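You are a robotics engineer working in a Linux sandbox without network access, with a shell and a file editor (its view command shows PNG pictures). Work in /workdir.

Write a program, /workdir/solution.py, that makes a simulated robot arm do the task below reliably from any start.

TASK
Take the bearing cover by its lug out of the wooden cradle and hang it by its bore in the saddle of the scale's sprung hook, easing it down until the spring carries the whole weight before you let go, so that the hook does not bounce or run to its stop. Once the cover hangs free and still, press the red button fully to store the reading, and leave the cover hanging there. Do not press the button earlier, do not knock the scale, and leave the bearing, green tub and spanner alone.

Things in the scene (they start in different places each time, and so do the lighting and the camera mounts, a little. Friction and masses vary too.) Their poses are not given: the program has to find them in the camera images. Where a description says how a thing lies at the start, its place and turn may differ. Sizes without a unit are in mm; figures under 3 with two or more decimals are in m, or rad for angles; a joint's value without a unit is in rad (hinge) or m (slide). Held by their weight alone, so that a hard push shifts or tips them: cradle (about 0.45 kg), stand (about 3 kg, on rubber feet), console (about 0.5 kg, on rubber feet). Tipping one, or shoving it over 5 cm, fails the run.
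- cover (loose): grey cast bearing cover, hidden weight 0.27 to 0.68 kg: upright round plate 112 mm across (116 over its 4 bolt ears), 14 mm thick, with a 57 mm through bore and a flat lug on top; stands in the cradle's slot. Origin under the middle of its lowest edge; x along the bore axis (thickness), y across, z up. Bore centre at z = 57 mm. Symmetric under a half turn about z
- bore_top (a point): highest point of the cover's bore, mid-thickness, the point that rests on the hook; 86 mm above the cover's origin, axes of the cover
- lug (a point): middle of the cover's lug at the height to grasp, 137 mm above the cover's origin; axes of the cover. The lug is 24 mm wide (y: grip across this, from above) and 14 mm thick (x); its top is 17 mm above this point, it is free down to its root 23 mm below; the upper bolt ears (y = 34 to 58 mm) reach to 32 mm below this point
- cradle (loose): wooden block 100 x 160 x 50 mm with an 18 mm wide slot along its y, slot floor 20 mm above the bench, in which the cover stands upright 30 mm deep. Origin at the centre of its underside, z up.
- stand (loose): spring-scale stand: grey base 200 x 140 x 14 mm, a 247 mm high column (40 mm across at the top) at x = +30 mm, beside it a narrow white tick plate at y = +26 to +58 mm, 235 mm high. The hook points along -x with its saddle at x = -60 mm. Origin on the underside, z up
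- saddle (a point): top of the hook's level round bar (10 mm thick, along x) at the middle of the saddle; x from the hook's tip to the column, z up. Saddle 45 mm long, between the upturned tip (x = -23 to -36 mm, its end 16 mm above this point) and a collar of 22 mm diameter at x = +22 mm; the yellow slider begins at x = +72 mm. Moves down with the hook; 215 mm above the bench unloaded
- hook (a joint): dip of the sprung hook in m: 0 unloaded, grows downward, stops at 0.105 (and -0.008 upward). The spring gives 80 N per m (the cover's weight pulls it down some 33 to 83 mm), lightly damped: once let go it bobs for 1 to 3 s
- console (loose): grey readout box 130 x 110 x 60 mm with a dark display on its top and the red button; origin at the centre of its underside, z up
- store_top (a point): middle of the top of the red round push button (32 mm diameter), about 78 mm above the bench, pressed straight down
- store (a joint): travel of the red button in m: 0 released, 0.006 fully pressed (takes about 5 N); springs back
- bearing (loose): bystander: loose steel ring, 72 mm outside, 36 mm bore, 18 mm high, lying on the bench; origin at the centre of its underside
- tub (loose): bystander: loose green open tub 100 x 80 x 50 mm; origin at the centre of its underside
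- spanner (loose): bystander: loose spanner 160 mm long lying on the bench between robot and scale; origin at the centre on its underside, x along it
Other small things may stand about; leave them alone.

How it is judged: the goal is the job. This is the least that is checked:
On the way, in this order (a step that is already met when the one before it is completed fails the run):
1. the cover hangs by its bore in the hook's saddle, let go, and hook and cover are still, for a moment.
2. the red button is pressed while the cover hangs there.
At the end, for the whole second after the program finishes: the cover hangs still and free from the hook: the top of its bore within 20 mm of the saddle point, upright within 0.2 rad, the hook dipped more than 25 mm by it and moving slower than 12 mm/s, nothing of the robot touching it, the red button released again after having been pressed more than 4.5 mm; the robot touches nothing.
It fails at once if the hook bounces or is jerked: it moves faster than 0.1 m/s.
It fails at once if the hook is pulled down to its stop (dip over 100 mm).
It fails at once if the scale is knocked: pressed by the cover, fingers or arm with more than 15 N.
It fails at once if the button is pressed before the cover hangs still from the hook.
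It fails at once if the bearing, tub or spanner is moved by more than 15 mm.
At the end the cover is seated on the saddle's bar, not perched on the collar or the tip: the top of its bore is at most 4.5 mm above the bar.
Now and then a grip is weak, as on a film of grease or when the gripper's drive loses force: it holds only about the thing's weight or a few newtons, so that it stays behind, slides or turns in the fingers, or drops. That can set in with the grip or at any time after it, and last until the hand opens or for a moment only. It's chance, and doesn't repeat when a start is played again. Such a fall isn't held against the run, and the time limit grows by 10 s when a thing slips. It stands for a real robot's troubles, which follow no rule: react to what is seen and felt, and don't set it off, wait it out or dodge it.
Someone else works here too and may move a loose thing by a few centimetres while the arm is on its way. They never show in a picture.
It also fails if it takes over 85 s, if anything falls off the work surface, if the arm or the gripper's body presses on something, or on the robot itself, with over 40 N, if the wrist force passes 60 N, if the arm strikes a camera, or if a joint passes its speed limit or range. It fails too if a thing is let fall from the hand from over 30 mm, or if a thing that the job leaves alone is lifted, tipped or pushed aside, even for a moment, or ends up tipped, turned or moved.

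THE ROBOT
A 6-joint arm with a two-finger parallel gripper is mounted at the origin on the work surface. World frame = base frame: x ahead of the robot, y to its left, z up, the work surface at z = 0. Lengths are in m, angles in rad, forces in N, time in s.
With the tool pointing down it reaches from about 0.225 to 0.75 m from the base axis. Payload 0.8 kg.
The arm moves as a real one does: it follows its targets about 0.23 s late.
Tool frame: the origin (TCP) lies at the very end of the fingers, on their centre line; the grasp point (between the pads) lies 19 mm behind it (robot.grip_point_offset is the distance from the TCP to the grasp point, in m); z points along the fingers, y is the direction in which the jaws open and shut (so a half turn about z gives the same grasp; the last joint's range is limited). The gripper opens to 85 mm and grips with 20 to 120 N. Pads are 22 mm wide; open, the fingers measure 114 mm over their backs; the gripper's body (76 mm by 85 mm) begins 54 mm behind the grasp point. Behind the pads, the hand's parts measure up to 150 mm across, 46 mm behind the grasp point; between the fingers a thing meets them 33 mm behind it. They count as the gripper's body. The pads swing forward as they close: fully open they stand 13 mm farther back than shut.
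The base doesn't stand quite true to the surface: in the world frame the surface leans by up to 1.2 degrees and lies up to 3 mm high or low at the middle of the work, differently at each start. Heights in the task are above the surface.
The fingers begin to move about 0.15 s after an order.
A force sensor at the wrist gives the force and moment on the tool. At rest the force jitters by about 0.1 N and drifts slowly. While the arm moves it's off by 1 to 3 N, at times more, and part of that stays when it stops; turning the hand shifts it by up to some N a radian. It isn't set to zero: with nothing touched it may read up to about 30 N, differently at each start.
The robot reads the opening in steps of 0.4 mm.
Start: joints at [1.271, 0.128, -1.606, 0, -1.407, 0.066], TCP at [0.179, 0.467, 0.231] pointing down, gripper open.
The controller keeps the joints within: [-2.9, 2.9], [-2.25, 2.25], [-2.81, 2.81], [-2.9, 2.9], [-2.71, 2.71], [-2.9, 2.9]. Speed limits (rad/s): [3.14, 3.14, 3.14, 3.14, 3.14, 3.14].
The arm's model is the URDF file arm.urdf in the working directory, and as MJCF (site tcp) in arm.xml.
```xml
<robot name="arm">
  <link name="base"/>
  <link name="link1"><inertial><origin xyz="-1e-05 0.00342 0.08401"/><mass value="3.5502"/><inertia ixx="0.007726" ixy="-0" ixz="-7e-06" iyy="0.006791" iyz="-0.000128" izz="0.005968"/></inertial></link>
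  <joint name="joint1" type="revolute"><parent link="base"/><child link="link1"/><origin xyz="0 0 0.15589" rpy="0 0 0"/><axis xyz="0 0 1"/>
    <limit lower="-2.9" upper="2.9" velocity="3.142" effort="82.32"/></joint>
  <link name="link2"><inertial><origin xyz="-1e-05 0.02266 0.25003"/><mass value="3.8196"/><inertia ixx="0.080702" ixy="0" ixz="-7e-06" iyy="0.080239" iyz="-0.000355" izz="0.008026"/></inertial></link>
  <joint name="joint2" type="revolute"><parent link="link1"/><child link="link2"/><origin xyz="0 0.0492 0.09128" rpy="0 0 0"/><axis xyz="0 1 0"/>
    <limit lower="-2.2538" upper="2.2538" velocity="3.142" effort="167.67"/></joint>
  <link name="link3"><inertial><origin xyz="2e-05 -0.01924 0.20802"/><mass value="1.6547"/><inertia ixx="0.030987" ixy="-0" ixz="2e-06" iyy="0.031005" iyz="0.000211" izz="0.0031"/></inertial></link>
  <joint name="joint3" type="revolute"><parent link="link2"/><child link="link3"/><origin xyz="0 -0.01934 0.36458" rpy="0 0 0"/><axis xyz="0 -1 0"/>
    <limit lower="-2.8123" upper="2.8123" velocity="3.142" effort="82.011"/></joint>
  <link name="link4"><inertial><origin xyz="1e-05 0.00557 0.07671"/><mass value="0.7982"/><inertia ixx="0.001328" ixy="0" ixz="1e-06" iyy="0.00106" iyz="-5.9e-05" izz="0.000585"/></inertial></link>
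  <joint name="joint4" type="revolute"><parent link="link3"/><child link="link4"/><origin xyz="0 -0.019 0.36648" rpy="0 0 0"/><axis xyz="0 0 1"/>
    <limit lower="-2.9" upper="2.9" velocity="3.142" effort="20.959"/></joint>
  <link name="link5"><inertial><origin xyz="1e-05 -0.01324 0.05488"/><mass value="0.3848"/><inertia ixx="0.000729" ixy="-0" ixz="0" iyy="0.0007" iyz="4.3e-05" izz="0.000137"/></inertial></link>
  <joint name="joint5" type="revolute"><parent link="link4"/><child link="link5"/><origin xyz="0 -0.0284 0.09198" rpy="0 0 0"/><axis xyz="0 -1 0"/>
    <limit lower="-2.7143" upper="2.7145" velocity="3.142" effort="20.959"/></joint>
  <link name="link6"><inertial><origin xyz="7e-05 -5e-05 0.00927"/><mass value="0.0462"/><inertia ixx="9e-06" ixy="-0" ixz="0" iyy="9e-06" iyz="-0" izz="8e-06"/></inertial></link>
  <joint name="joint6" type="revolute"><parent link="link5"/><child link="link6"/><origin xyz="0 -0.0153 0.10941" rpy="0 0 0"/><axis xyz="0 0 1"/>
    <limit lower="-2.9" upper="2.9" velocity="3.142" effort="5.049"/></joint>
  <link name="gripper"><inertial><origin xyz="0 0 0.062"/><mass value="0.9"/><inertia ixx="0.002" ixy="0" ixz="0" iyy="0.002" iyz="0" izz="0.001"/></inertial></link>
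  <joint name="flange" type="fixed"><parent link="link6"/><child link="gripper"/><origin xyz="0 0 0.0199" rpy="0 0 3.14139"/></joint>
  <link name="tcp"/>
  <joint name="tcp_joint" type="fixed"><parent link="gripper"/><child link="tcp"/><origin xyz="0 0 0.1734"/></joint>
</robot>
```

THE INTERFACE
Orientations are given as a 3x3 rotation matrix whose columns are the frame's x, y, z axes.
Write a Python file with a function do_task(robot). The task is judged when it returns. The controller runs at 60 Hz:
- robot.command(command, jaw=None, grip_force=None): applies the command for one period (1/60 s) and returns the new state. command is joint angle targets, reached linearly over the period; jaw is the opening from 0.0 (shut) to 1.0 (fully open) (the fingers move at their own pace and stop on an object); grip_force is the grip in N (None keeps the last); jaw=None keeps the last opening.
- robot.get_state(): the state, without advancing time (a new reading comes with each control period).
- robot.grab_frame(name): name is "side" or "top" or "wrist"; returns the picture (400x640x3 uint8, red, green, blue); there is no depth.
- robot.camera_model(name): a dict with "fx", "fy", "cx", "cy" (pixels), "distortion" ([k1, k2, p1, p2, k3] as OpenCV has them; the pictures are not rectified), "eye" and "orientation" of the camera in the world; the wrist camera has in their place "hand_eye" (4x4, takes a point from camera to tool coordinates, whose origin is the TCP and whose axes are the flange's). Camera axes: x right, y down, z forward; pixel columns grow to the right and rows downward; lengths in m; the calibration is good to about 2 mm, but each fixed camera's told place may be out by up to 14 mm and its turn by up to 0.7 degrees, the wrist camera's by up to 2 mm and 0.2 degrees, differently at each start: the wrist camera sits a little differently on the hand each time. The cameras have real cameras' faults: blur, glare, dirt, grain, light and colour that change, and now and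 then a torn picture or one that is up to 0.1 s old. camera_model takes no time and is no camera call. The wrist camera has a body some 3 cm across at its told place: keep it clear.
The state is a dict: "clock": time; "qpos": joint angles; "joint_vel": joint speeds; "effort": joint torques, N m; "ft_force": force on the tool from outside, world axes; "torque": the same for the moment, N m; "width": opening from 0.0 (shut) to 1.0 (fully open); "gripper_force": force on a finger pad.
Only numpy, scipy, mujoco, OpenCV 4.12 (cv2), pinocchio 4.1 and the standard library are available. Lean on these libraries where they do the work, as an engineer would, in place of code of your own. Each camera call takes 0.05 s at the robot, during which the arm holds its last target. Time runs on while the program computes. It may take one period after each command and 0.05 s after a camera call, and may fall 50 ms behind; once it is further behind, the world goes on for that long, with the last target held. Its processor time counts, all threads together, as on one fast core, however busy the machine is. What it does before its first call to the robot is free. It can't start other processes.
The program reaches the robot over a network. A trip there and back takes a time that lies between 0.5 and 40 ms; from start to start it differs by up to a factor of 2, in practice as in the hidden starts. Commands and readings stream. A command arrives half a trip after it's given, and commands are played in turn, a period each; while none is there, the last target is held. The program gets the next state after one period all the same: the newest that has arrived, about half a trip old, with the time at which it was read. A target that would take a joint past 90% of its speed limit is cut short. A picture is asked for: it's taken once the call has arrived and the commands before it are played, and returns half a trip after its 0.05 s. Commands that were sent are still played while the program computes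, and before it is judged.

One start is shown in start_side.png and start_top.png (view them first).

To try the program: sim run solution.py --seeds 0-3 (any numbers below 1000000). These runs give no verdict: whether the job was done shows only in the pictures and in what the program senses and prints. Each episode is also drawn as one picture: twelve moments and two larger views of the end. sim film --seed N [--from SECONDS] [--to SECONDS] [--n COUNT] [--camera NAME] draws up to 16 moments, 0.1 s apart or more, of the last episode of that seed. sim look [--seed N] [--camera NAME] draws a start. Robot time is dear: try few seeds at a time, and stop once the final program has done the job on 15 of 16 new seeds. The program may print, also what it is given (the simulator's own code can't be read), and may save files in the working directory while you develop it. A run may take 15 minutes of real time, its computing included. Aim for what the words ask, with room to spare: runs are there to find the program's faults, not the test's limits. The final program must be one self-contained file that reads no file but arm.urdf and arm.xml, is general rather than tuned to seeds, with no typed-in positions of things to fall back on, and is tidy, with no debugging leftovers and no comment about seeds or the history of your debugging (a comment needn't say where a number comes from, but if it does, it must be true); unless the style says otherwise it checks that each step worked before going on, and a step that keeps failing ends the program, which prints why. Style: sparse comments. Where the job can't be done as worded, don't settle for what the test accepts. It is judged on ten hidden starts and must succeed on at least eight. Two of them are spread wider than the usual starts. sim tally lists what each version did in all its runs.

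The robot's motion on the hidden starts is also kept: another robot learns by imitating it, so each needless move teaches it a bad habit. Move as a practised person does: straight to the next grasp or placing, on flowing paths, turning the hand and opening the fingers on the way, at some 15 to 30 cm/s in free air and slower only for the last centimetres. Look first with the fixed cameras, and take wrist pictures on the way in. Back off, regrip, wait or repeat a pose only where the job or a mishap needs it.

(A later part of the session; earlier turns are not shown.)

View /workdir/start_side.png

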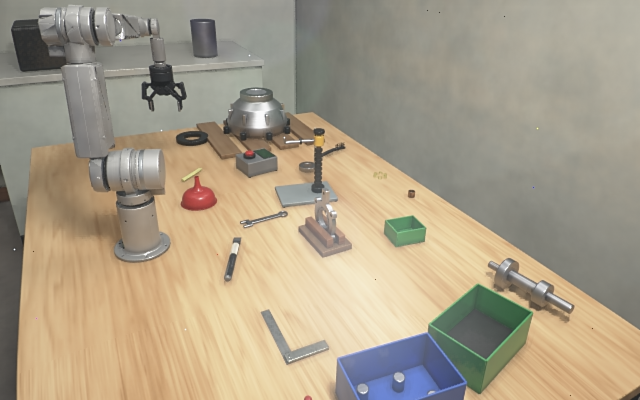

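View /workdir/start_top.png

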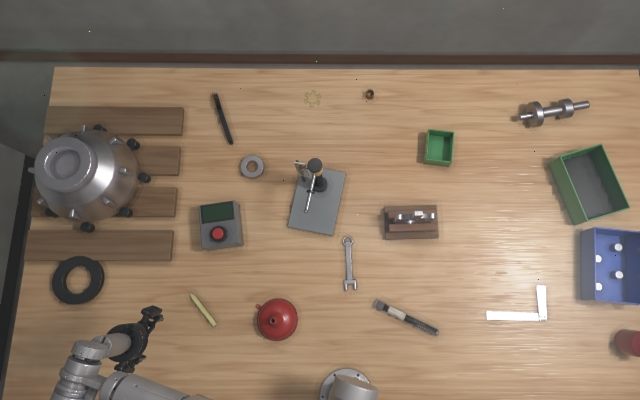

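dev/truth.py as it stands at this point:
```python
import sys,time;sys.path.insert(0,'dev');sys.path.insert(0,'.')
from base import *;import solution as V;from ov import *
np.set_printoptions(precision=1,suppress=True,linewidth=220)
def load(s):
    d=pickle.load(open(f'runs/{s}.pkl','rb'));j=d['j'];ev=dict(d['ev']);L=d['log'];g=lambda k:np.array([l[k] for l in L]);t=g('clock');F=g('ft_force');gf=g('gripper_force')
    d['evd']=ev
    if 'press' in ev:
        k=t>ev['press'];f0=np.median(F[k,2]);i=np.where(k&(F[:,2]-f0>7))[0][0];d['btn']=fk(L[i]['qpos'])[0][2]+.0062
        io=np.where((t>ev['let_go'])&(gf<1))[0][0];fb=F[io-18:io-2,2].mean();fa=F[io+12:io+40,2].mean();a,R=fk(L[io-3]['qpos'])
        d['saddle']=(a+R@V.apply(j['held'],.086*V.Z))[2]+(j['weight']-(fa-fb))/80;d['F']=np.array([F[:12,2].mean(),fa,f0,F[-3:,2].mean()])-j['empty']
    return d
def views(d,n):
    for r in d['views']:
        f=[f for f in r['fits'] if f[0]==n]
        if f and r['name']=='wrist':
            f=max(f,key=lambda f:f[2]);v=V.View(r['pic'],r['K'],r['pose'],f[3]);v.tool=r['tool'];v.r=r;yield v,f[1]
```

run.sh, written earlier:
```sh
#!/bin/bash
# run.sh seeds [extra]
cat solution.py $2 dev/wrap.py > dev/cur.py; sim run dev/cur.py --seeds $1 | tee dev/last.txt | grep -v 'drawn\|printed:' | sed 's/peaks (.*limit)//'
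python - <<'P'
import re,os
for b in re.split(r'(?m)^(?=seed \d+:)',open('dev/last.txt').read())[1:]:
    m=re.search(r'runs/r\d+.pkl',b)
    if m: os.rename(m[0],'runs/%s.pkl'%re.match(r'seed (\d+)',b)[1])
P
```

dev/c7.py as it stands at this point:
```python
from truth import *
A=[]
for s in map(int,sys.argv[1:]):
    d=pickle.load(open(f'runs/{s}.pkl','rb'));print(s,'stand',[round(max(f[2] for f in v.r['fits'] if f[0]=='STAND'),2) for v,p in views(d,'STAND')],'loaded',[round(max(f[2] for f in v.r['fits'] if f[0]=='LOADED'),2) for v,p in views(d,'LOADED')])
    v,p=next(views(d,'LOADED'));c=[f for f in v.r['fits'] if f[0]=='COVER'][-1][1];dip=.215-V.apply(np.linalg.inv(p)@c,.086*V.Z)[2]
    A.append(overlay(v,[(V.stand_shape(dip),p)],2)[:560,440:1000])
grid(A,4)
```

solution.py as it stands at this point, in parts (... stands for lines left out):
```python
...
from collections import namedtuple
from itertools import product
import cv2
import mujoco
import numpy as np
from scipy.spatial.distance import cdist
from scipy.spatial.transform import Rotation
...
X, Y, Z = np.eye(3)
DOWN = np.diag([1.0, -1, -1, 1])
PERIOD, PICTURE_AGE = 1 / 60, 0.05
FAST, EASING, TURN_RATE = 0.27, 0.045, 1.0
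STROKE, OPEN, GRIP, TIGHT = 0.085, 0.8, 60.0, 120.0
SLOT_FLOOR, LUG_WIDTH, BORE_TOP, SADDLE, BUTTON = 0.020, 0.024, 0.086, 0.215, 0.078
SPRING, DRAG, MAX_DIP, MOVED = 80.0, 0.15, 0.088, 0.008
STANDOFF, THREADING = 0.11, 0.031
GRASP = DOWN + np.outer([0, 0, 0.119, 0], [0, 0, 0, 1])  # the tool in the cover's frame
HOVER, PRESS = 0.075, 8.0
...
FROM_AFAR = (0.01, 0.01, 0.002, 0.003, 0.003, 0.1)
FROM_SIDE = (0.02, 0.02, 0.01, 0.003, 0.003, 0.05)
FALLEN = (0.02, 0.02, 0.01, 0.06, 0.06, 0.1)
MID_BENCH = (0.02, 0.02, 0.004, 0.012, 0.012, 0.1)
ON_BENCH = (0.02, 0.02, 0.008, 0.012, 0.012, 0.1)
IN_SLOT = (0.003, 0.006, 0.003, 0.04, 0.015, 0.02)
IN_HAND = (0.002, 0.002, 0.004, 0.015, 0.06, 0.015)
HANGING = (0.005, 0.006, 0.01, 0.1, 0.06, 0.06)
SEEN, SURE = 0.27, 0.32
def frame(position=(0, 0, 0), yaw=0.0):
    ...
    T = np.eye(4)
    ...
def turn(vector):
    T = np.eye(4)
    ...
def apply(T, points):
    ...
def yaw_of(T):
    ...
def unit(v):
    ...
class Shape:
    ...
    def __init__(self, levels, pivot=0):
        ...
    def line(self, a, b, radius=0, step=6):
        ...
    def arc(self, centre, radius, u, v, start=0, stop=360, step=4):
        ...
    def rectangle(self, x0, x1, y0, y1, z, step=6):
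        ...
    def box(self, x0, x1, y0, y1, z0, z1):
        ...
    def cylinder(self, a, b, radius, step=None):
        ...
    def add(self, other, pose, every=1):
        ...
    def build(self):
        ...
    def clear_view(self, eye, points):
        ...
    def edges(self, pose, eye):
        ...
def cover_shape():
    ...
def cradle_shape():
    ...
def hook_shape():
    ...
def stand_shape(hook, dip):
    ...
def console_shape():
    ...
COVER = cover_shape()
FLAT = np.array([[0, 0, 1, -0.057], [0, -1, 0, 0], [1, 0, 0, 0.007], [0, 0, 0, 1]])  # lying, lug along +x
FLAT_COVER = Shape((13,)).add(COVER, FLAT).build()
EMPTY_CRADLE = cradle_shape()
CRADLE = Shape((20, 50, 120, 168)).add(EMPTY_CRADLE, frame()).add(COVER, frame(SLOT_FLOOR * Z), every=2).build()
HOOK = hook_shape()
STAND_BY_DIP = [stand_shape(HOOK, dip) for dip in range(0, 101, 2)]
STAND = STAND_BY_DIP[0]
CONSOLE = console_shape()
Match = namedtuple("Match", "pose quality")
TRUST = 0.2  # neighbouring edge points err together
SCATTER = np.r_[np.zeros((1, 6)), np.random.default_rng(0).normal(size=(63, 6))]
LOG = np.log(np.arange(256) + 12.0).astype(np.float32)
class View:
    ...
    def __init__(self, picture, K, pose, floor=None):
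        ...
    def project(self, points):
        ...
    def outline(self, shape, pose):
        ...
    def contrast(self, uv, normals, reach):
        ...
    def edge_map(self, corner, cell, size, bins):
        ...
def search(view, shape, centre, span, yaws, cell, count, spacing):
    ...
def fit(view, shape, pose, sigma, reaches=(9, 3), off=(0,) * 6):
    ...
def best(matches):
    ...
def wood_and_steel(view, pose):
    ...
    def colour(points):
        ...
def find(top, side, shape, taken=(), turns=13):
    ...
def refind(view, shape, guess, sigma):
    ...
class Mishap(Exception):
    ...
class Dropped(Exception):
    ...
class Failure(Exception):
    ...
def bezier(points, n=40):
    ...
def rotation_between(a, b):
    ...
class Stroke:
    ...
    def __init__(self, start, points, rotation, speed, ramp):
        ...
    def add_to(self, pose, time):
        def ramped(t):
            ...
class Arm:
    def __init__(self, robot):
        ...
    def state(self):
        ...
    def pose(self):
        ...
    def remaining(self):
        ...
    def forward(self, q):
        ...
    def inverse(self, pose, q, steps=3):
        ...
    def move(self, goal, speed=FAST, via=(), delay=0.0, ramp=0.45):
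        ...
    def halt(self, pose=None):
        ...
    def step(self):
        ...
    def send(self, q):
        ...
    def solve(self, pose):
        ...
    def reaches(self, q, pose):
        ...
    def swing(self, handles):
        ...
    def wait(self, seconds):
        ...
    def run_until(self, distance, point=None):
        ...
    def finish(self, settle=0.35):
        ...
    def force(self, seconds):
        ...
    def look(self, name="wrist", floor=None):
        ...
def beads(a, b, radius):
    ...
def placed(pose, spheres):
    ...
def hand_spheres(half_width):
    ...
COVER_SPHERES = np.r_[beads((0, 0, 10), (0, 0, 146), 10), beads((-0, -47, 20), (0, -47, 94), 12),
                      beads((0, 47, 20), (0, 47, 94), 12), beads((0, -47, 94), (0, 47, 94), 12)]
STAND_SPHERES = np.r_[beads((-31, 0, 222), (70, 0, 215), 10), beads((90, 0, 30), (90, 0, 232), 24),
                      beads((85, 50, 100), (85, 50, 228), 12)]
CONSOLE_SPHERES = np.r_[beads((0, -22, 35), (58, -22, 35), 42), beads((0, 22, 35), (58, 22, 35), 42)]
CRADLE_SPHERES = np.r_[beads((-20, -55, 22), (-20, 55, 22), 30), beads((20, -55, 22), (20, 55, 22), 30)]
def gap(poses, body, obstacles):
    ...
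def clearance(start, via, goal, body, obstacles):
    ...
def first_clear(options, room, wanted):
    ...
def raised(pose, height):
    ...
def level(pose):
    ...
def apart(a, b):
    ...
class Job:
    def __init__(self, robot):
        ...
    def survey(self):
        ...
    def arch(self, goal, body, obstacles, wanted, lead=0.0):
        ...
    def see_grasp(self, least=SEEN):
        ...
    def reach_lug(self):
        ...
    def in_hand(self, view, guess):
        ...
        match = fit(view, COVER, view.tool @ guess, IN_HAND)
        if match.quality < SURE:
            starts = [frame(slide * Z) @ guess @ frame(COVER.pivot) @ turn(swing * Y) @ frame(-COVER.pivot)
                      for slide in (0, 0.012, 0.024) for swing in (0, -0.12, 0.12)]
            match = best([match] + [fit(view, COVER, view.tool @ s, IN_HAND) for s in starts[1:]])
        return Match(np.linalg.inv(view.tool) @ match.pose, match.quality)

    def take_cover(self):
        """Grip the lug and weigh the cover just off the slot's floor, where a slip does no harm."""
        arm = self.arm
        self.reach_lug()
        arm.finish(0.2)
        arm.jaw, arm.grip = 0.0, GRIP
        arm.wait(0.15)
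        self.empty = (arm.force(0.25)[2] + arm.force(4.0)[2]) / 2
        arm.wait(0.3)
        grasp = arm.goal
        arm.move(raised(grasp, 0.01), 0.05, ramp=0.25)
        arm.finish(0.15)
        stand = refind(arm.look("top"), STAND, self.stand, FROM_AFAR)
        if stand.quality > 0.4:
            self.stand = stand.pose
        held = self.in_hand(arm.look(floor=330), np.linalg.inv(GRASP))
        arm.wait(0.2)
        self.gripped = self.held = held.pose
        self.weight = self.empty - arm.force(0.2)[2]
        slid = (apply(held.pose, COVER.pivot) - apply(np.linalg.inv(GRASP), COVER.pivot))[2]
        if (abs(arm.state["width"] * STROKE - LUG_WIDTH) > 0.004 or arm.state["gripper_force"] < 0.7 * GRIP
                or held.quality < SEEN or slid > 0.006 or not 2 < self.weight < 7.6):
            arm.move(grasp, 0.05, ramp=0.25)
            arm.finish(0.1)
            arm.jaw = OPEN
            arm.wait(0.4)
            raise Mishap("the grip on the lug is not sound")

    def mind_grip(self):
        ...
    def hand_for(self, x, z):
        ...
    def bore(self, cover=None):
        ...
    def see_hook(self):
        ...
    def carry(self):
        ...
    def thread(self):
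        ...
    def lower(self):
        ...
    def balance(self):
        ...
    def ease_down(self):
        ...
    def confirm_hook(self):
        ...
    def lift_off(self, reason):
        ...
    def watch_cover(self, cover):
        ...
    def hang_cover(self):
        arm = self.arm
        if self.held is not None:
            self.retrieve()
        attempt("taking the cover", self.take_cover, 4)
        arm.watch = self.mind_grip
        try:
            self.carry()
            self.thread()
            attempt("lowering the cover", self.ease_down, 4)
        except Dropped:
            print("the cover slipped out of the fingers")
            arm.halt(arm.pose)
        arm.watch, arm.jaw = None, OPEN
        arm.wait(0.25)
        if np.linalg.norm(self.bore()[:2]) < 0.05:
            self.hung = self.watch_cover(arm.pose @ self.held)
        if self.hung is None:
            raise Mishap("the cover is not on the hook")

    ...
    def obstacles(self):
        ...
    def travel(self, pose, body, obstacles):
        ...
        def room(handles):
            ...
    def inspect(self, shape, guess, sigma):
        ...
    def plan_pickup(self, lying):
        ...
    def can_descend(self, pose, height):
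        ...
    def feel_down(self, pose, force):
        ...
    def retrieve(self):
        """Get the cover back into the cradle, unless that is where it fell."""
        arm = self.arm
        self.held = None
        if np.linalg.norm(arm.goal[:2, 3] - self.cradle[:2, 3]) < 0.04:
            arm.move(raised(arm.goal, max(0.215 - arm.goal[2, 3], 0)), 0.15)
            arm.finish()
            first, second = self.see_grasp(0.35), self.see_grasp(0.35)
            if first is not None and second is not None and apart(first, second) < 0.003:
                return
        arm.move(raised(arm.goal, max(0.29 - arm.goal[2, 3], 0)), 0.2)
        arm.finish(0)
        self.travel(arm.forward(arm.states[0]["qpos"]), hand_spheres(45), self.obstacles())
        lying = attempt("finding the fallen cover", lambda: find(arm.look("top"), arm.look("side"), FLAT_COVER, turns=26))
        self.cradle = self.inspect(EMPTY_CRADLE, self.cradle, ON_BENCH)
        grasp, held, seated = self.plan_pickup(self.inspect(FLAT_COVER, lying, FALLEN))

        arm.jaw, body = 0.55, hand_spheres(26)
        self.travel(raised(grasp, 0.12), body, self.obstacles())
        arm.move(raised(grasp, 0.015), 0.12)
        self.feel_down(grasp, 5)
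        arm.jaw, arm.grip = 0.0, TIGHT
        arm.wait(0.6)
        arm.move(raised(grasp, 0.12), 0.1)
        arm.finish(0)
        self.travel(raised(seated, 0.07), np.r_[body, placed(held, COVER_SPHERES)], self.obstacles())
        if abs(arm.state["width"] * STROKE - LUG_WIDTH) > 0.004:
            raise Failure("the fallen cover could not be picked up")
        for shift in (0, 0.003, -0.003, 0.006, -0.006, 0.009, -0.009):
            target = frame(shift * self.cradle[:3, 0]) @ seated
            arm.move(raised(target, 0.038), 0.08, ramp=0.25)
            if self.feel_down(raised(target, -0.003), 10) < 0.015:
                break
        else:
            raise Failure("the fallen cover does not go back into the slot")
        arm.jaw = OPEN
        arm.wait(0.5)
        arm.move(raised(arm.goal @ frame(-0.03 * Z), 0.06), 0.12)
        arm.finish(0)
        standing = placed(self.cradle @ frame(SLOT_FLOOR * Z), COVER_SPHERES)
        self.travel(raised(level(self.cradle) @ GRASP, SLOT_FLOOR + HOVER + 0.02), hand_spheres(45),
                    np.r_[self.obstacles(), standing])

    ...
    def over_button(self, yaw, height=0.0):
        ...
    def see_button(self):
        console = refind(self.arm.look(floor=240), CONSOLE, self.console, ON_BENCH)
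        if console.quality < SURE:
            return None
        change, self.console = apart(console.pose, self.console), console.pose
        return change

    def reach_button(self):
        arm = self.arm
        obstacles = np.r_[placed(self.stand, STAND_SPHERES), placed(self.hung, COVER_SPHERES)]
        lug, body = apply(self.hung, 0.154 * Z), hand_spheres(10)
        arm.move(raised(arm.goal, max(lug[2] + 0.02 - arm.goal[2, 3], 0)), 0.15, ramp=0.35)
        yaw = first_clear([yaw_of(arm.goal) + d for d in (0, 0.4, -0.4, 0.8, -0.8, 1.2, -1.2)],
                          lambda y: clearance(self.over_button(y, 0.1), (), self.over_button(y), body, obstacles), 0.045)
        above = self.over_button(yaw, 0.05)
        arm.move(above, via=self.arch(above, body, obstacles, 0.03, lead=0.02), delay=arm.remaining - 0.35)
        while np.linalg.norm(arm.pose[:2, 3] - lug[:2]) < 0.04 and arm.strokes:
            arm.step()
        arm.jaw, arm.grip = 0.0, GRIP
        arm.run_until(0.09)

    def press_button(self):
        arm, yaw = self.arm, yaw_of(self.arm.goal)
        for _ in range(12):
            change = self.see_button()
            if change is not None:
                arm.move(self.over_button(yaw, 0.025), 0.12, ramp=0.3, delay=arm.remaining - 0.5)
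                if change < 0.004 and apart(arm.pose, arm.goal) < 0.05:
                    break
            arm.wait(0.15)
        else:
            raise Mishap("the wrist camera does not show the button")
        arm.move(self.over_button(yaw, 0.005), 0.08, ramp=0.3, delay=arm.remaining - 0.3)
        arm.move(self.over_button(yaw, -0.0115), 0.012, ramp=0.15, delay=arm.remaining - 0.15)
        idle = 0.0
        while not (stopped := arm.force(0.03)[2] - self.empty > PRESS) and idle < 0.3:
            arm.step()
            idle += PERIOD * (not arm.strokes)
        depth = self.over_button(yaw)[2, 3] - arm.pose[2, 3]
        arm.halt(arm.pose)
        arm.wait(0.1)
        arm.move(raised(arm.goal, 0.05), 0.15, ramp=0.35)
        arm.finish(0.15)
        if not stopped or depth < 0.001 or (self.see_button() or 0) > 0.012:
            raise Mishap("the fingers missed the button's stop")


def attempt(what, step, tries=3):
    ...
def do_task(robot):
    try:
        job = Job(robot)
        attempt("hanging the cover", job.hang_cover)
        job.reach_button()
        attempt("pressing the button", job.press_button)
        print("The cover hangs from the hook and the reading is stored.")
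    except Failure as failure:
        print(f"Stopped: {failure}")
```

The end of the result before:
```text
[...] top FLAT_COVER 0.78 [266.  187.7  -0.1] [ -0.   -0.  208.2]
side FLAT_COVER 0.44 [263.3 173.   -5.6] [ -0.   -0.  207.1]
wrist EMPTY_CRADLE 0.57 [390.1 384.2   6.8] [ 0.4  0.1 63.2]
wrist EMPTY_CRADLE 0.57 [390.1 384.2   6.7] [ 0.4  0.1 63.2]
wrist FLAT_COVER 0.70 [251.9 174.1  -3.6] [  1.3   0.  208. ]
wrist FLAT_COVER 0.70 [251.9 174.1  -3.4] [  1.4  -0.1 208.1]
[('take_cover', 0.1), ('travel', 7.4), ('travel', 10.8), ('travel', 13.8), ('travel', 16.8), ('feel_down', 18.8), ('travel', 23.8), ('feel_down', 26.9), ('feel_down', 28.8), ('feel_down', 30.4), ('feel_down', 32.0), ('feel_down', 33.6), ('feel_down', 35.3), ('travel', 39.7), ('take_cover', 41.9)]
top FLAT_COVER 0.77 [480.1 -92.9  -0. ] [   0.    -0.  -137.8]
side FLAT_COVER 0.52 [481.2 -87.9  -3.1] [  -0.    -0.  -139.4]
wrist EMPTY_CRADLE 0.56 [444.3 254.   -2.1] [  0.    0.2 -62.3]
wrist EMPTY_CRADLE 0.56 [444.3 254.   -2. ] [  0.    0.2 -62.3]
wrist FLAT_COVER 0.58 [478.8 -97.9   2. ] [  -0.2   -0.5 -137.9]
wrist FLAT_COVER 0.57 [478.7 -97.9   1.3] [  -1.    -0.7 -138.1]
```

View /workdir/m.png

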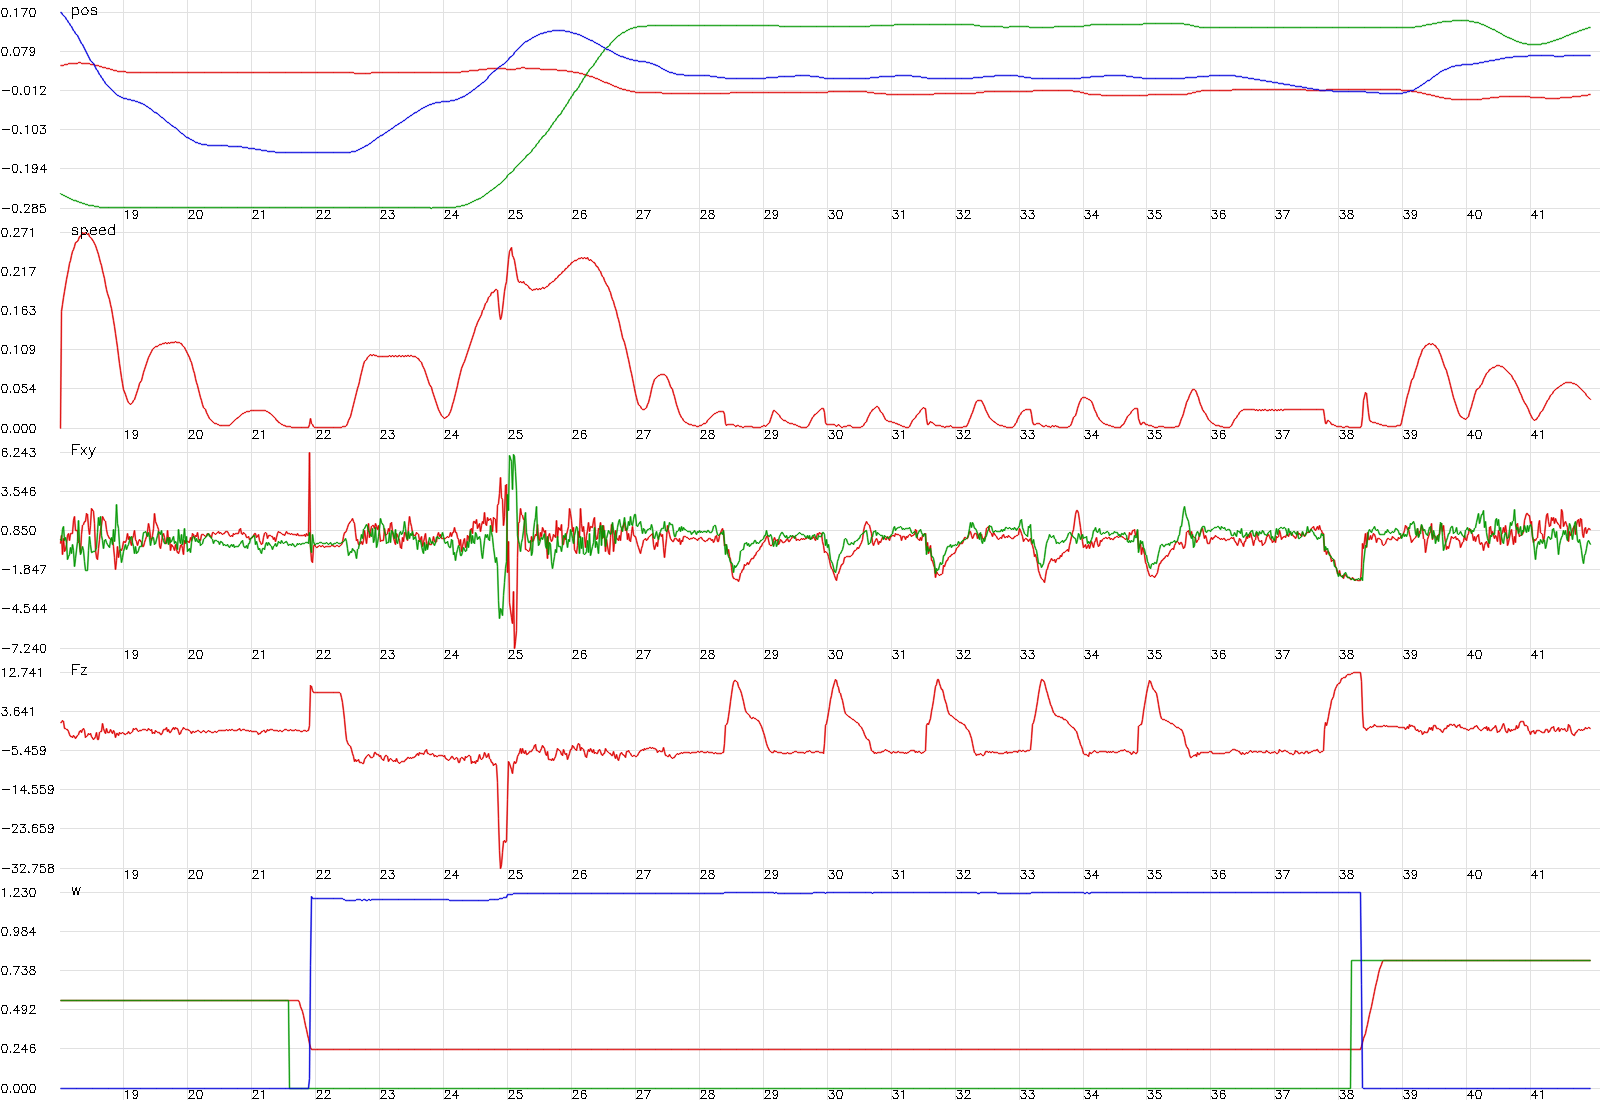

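```bash
cd /workdir; python - <<'E'
s=open('solution.py').read()
def rep(a,b):
    global s
    assert a in s,a
    s=s.replace(a,b)
rep('''        arm.move(raised(grasp, 0.12), 0.1)
        arm.finish(0)
        self.travel(raised(seated, 0.07), np.r_[body, placed(held, COVER_SPHERES)], self.obstacles())
''','''        arm.move(raised(grasp, 0.12), 0.1)
        body, stand = np.r_[body, placed(held, COVER_SPHERES)], placed(self.stand, STAND_SPHERES)
        away = unit((apply(grasp @ held, BORE_TOP * Z) - apply(self.stand, 0.06 * X)) * (1, 1, 0))
        clear = first_clear([frame(d * away) @ arm.goal for d in np.arange(0, 0.2, 0.02)],
                            lambda pose: gap([raised(pose, h) for h in (0, 0.05, 0.1)], body, stand), 0.08)
        arm.move(clear, 0.15, delay=arm.remaining - 0.4)
        arm.finish(0)
        self.travel(raised(seated, 0.07), body, self.obstacles())
''')
open('solution.py','w').write(s)
E
cat > dev/pk.py <<'E'
from truth import *
for s in sys.argv[1:]:
    try:d=pickle.load(open(f'runs/{s}.pkl','rb'))
    except: continue
    L=d['log'];t=np.array([l['clock'] for l in L]);F=np.array([l['ft_force'] for l in L]);ev=[e for e in d['ev'] if e[0] in('feel_down','travel','take_cover','carry','thread','lower','press_button','reach_button','retrieve')]+[('end',999)]
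    print(s,' '.join('%s@%.0f:%.0f'%(a[0],a[1],np.linalg.norm(F[k]-F[k][0],axis=1).max()) for a,b in zip(ev,ev[1:]) if (k:=(t>=a[1])&(t<b[1])).any()))
E
python dev/pk.py 13; dev/run.sh 14-19 dev/drop1.py | grep -v 'runs/\|trim\|slipped\|not on the hook'; python dev/pk.py 14 15 16 17 18 19
```

```text
13 take_cover@0:5 take_cover@6:6 carry@8:5 retrieve@10:2 travel@10:3 travel@13:3 travel@15:3 travel@18:3 feel_down@19:36 travel@24:5 feel_down@27:5 travel@31:3 take_cover@33:10 carry@36:3 thread@39:2 lower@40:3 reach_button@45:3 press_button@46:16
seed 14: ran (23.77 s, 0.43 s of it while the program computed)
  : {'wrist_N': 4.52, 'joint_speed': 0.24}
    taking the cover: the grip on the lug is not sound
    drop after 0.519982290008608
    Stopped: the fallen cover or the cradle is not seen from close by
seed 15: ran (18.39 s, 0.36 s of it while the program computed)
  : {'wrist_N': 6.63, 'joint_speed': 0.2}
    drop after 1.3091998415354213
    Stopped: the cover lies where it can't be picked up
seed 16: ran (42.17 s, 0.29 s of it while the program computed)
  : {'wrist_N': 18.55, 'joint_speed': 0.34}; upsets: ['stand was moved 20 mm at 20.5 s']
    drop after 2.0870650112211084
    Stopped: the fallen cover does not go back into the slot
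seed 17: ran (55.0 s, 0.52 s of it while the program computed)
  : {'wrist_N': 28.9, 'joint_speed': 0.44}
    drop after 1.3091998415354213
    The cover hangs from the hook and the reading is stored.
seed 18: ran (67.64 s, 0.62 s of it while the program computed)
  : {'wrist_N': 15.6, 'joint_speed': 0.38}
    drop after 1.5180873416478429
    The cover hangs from the hook and the reading is stored.
seed 19: ran (22.87 s, 0.38 s of it while the program computed)
  : {'wrist_N': 6.0, 'joint_speed': 0.22}
    drop after 1.4929270604930673
    Stopped: the fallen cover or the cradle is not seen from close by
6 run
14 take_cover@0:4 take_cover@7:7 carry@9:7 retrieve@10:2 travel@11:4 travel@16:3 travel@21:1
15 take_cover@0:7 carry@5:7 retrieve@7:1 travel@7:3 travel@11:3 travel@14:4
16 take_cover@0:7 carry@6:4 thread@8:6 retrieve@9:1 travel@9:4 travel@12:3 travel@17:3 travel@20:3 feel_down@21:22 travel@27:4 feel_down@30:18 feel_down@32:10 feel_down@33:12 feel_down@35:9 feel_down@36:11 feel_down@38:9 feel_down@39:11
17 take_cover@0:8 carry@5:8 retrieve@7:1 travel@7:4 travel@10:4 travel@14:2 travel@16:3 feel_down@18:38 travel@23:3 feel_down@27:16 feel_down@29:10 travel@33:2 take_cover@36:10 carry@39:3 thread@41:2 lower@42:8 reach_button@48:3 press_button@50:13
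18 take_cover@0:7 carry@7:5 retrieve@9:1 travel@9:4 travel@13:4 travel@19:4 travel@22:4 feel_down@25:7 travel@30:4 feel_down@34:15 feel_down@36:8 feel_down@37:9 feel_down@39:8 feel_down@41:9 feel_down@42:8 travel@47:3 take_cover@49:6 carry@52:3 thread@55:2 lower@56:6 reach_button@60:3 press_button@62:16
19 take_cover@0:8 carry@6:7 retrieve@8:1 travel@9:4 travel@12:3 travel@18:3
```

```bash
cd /workdir; python - <<'E'
import sys;sys.path.insert(0,'dev')
from truth import *
A=[]
for s in(14,19,15,16):
    d=pickle.load(open(f'runs/{s}.pkl','rb'));vs=[r for r in d['views'] if any(f[0] in('FLAT_COVER','EMPTY_CRADLE') for f in r['fits']) and r['name']!='side']
    for r in (vs[0],vs[1],vs[-1]):
        f=max(r['fits'],key=lambda f:f[2]);print(s,r['name'],f[0],'%.2f'%f[2],f[1][:3,3]*1e3,Rot.from_matrix(f[1][:3,:3]).as_euler('xyz')*100)
        A.append(overlay(V.View(r['pic'],r['K'],r['pose']),[(getattr(V,f[0]),f[1])],1))
grid(A,3)
E
```

View /workdir/m.png

```text
14 top FLAT_COVER 0.38 [580.8 335.7  -0. ] [  0.    0.  308.8]
14 wrist EMPTY_CRADLE 0.43 [ 462.  -199.2    9. ] [0.1 0.1 9. ]
14 wrist FLAT_COVER 0.26 [ 463.9 -205.5    4.5] [  0.2  -1.3 177.4]
19 top FLAT_COVER 0.32 [460.  258.7  -0.1] [  0.    0.  176.7]
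19 wrist EMPTY_CRADLE 0.56 [ 550.9 -243.9   -8.6] [  0.1   0.2 -14.8]
19 wrist FLAT_COVER 0.21 [443.1 308.9  -4.7] [  0.6  -0.4 194.2]
15 top FLAT_COVER 0.70 [ 499.2 -146.1   -0.1] [   0.     0.  -146.3]
15 wrist EMPTY_CRADLE 0.57 [444.3 254.   -2. ] [  0.    0.2 -62.4]
15 wrist FLAT_COVER 0.54 [ 497.9 -151.1   -4.4] [   3.9    2.8 -145.3]
16 top FLAT_COVER 0.75 [568.   -3.9  -0. ] [  0.    0.  -86.4]
16 wrist EMPTY_CRADLE 0.71 [ 414.9 -184.7    0.9] [-0.2  0.4 29. ]
16 wrist FLAT_COVER 0.67 [572.3   8.3  -0.5] [  2.4   2.  -85.5]
```

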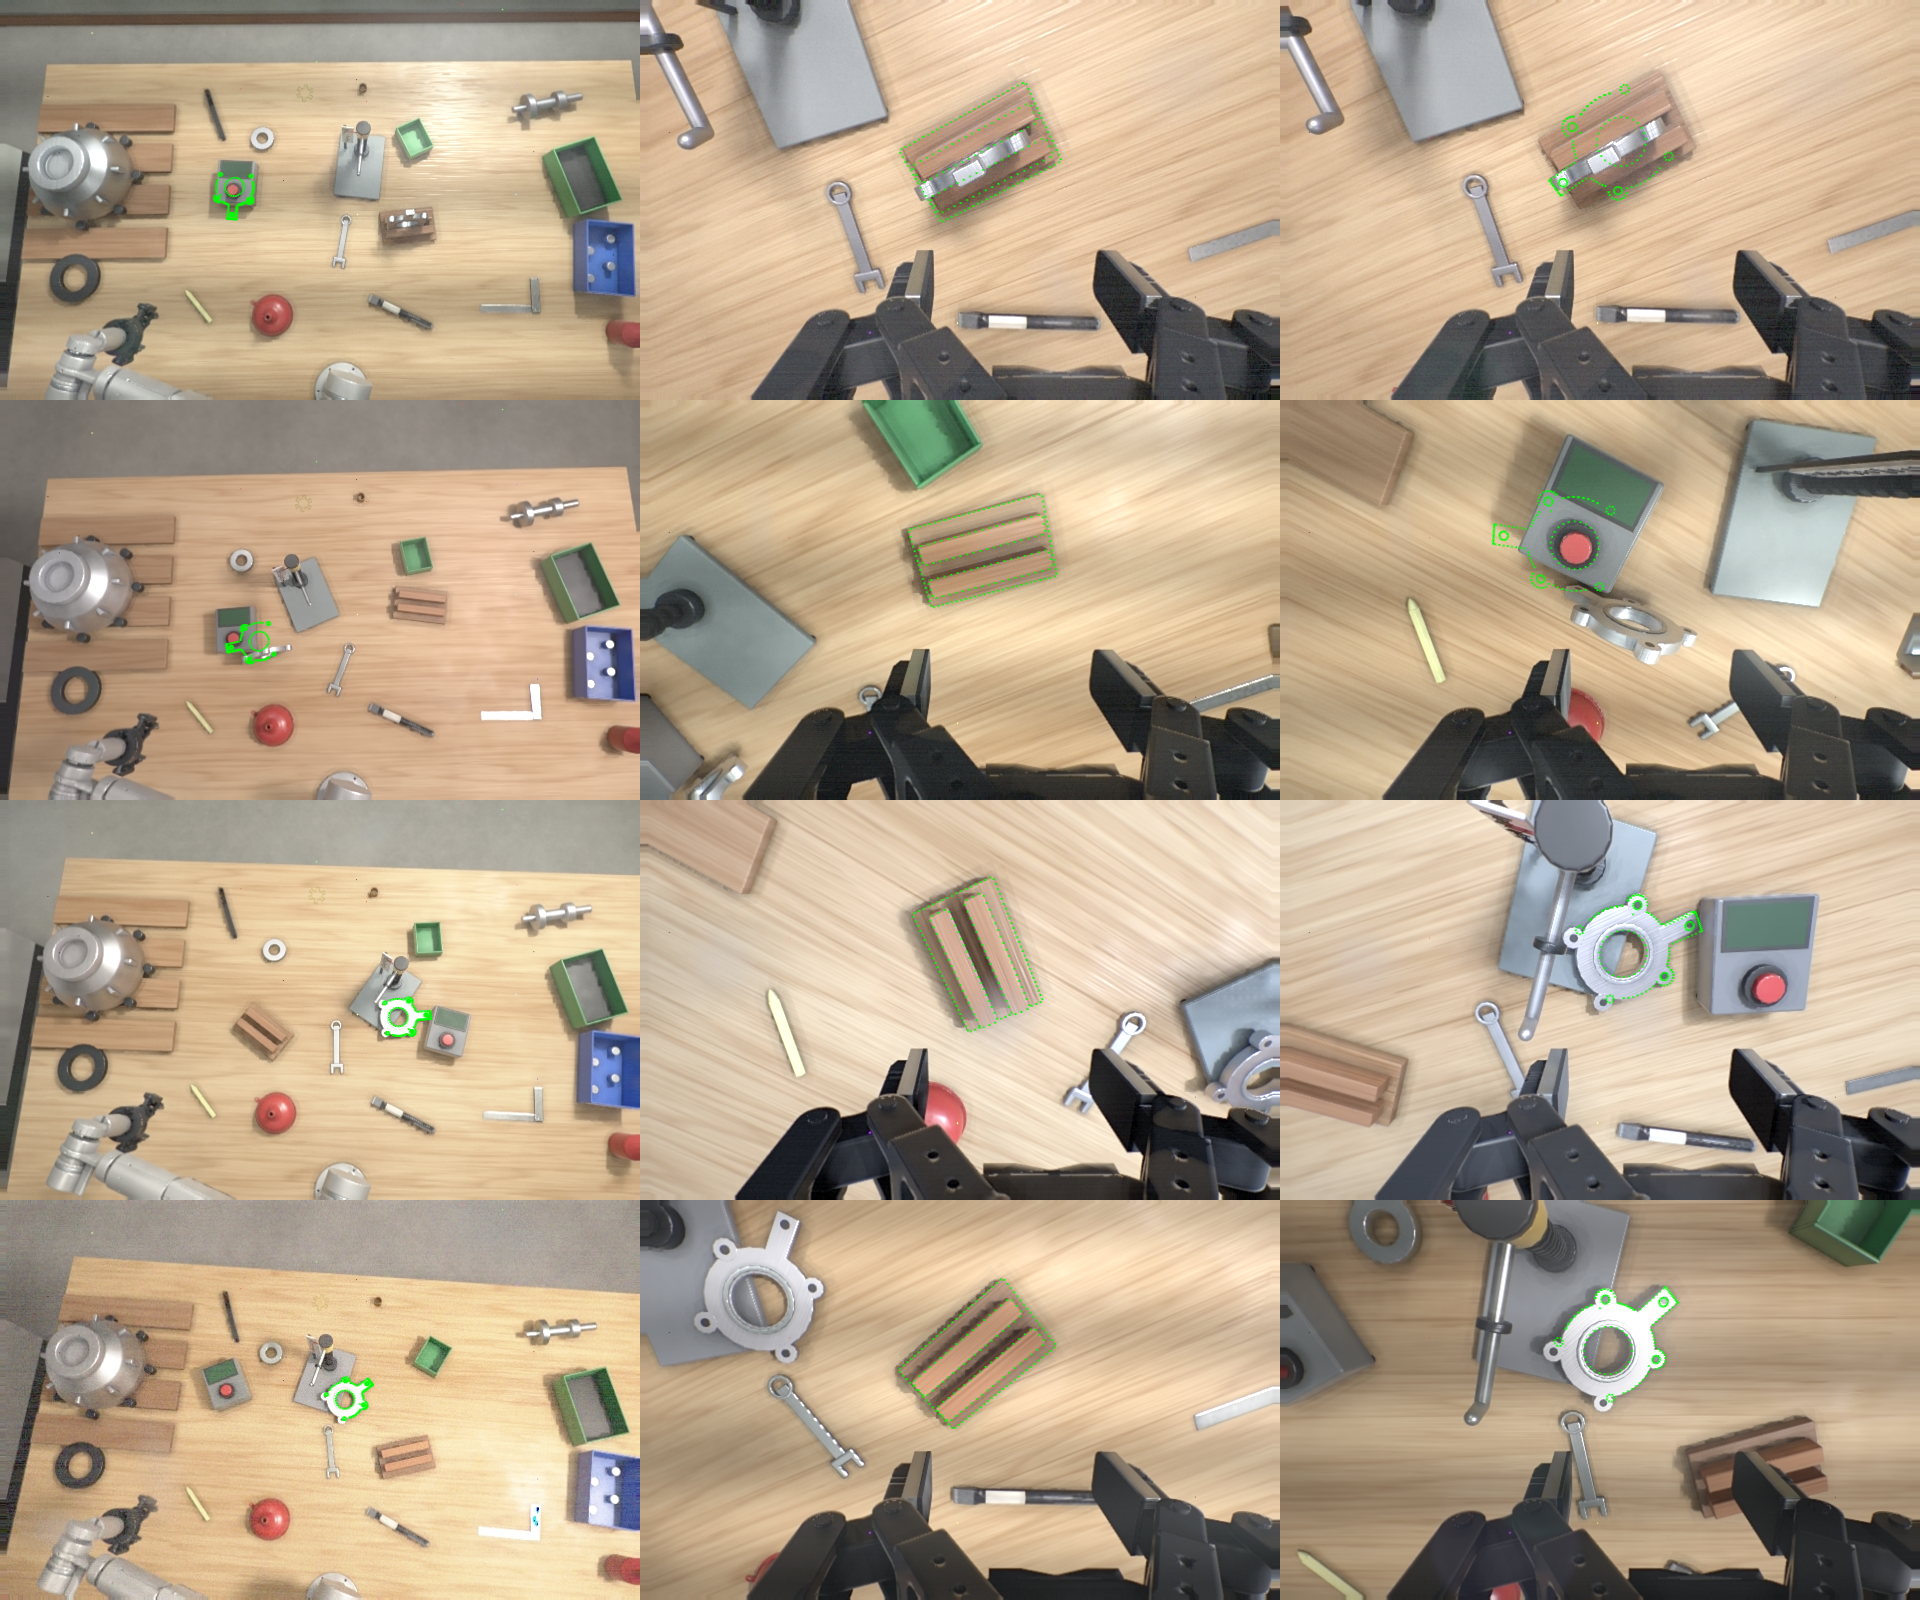

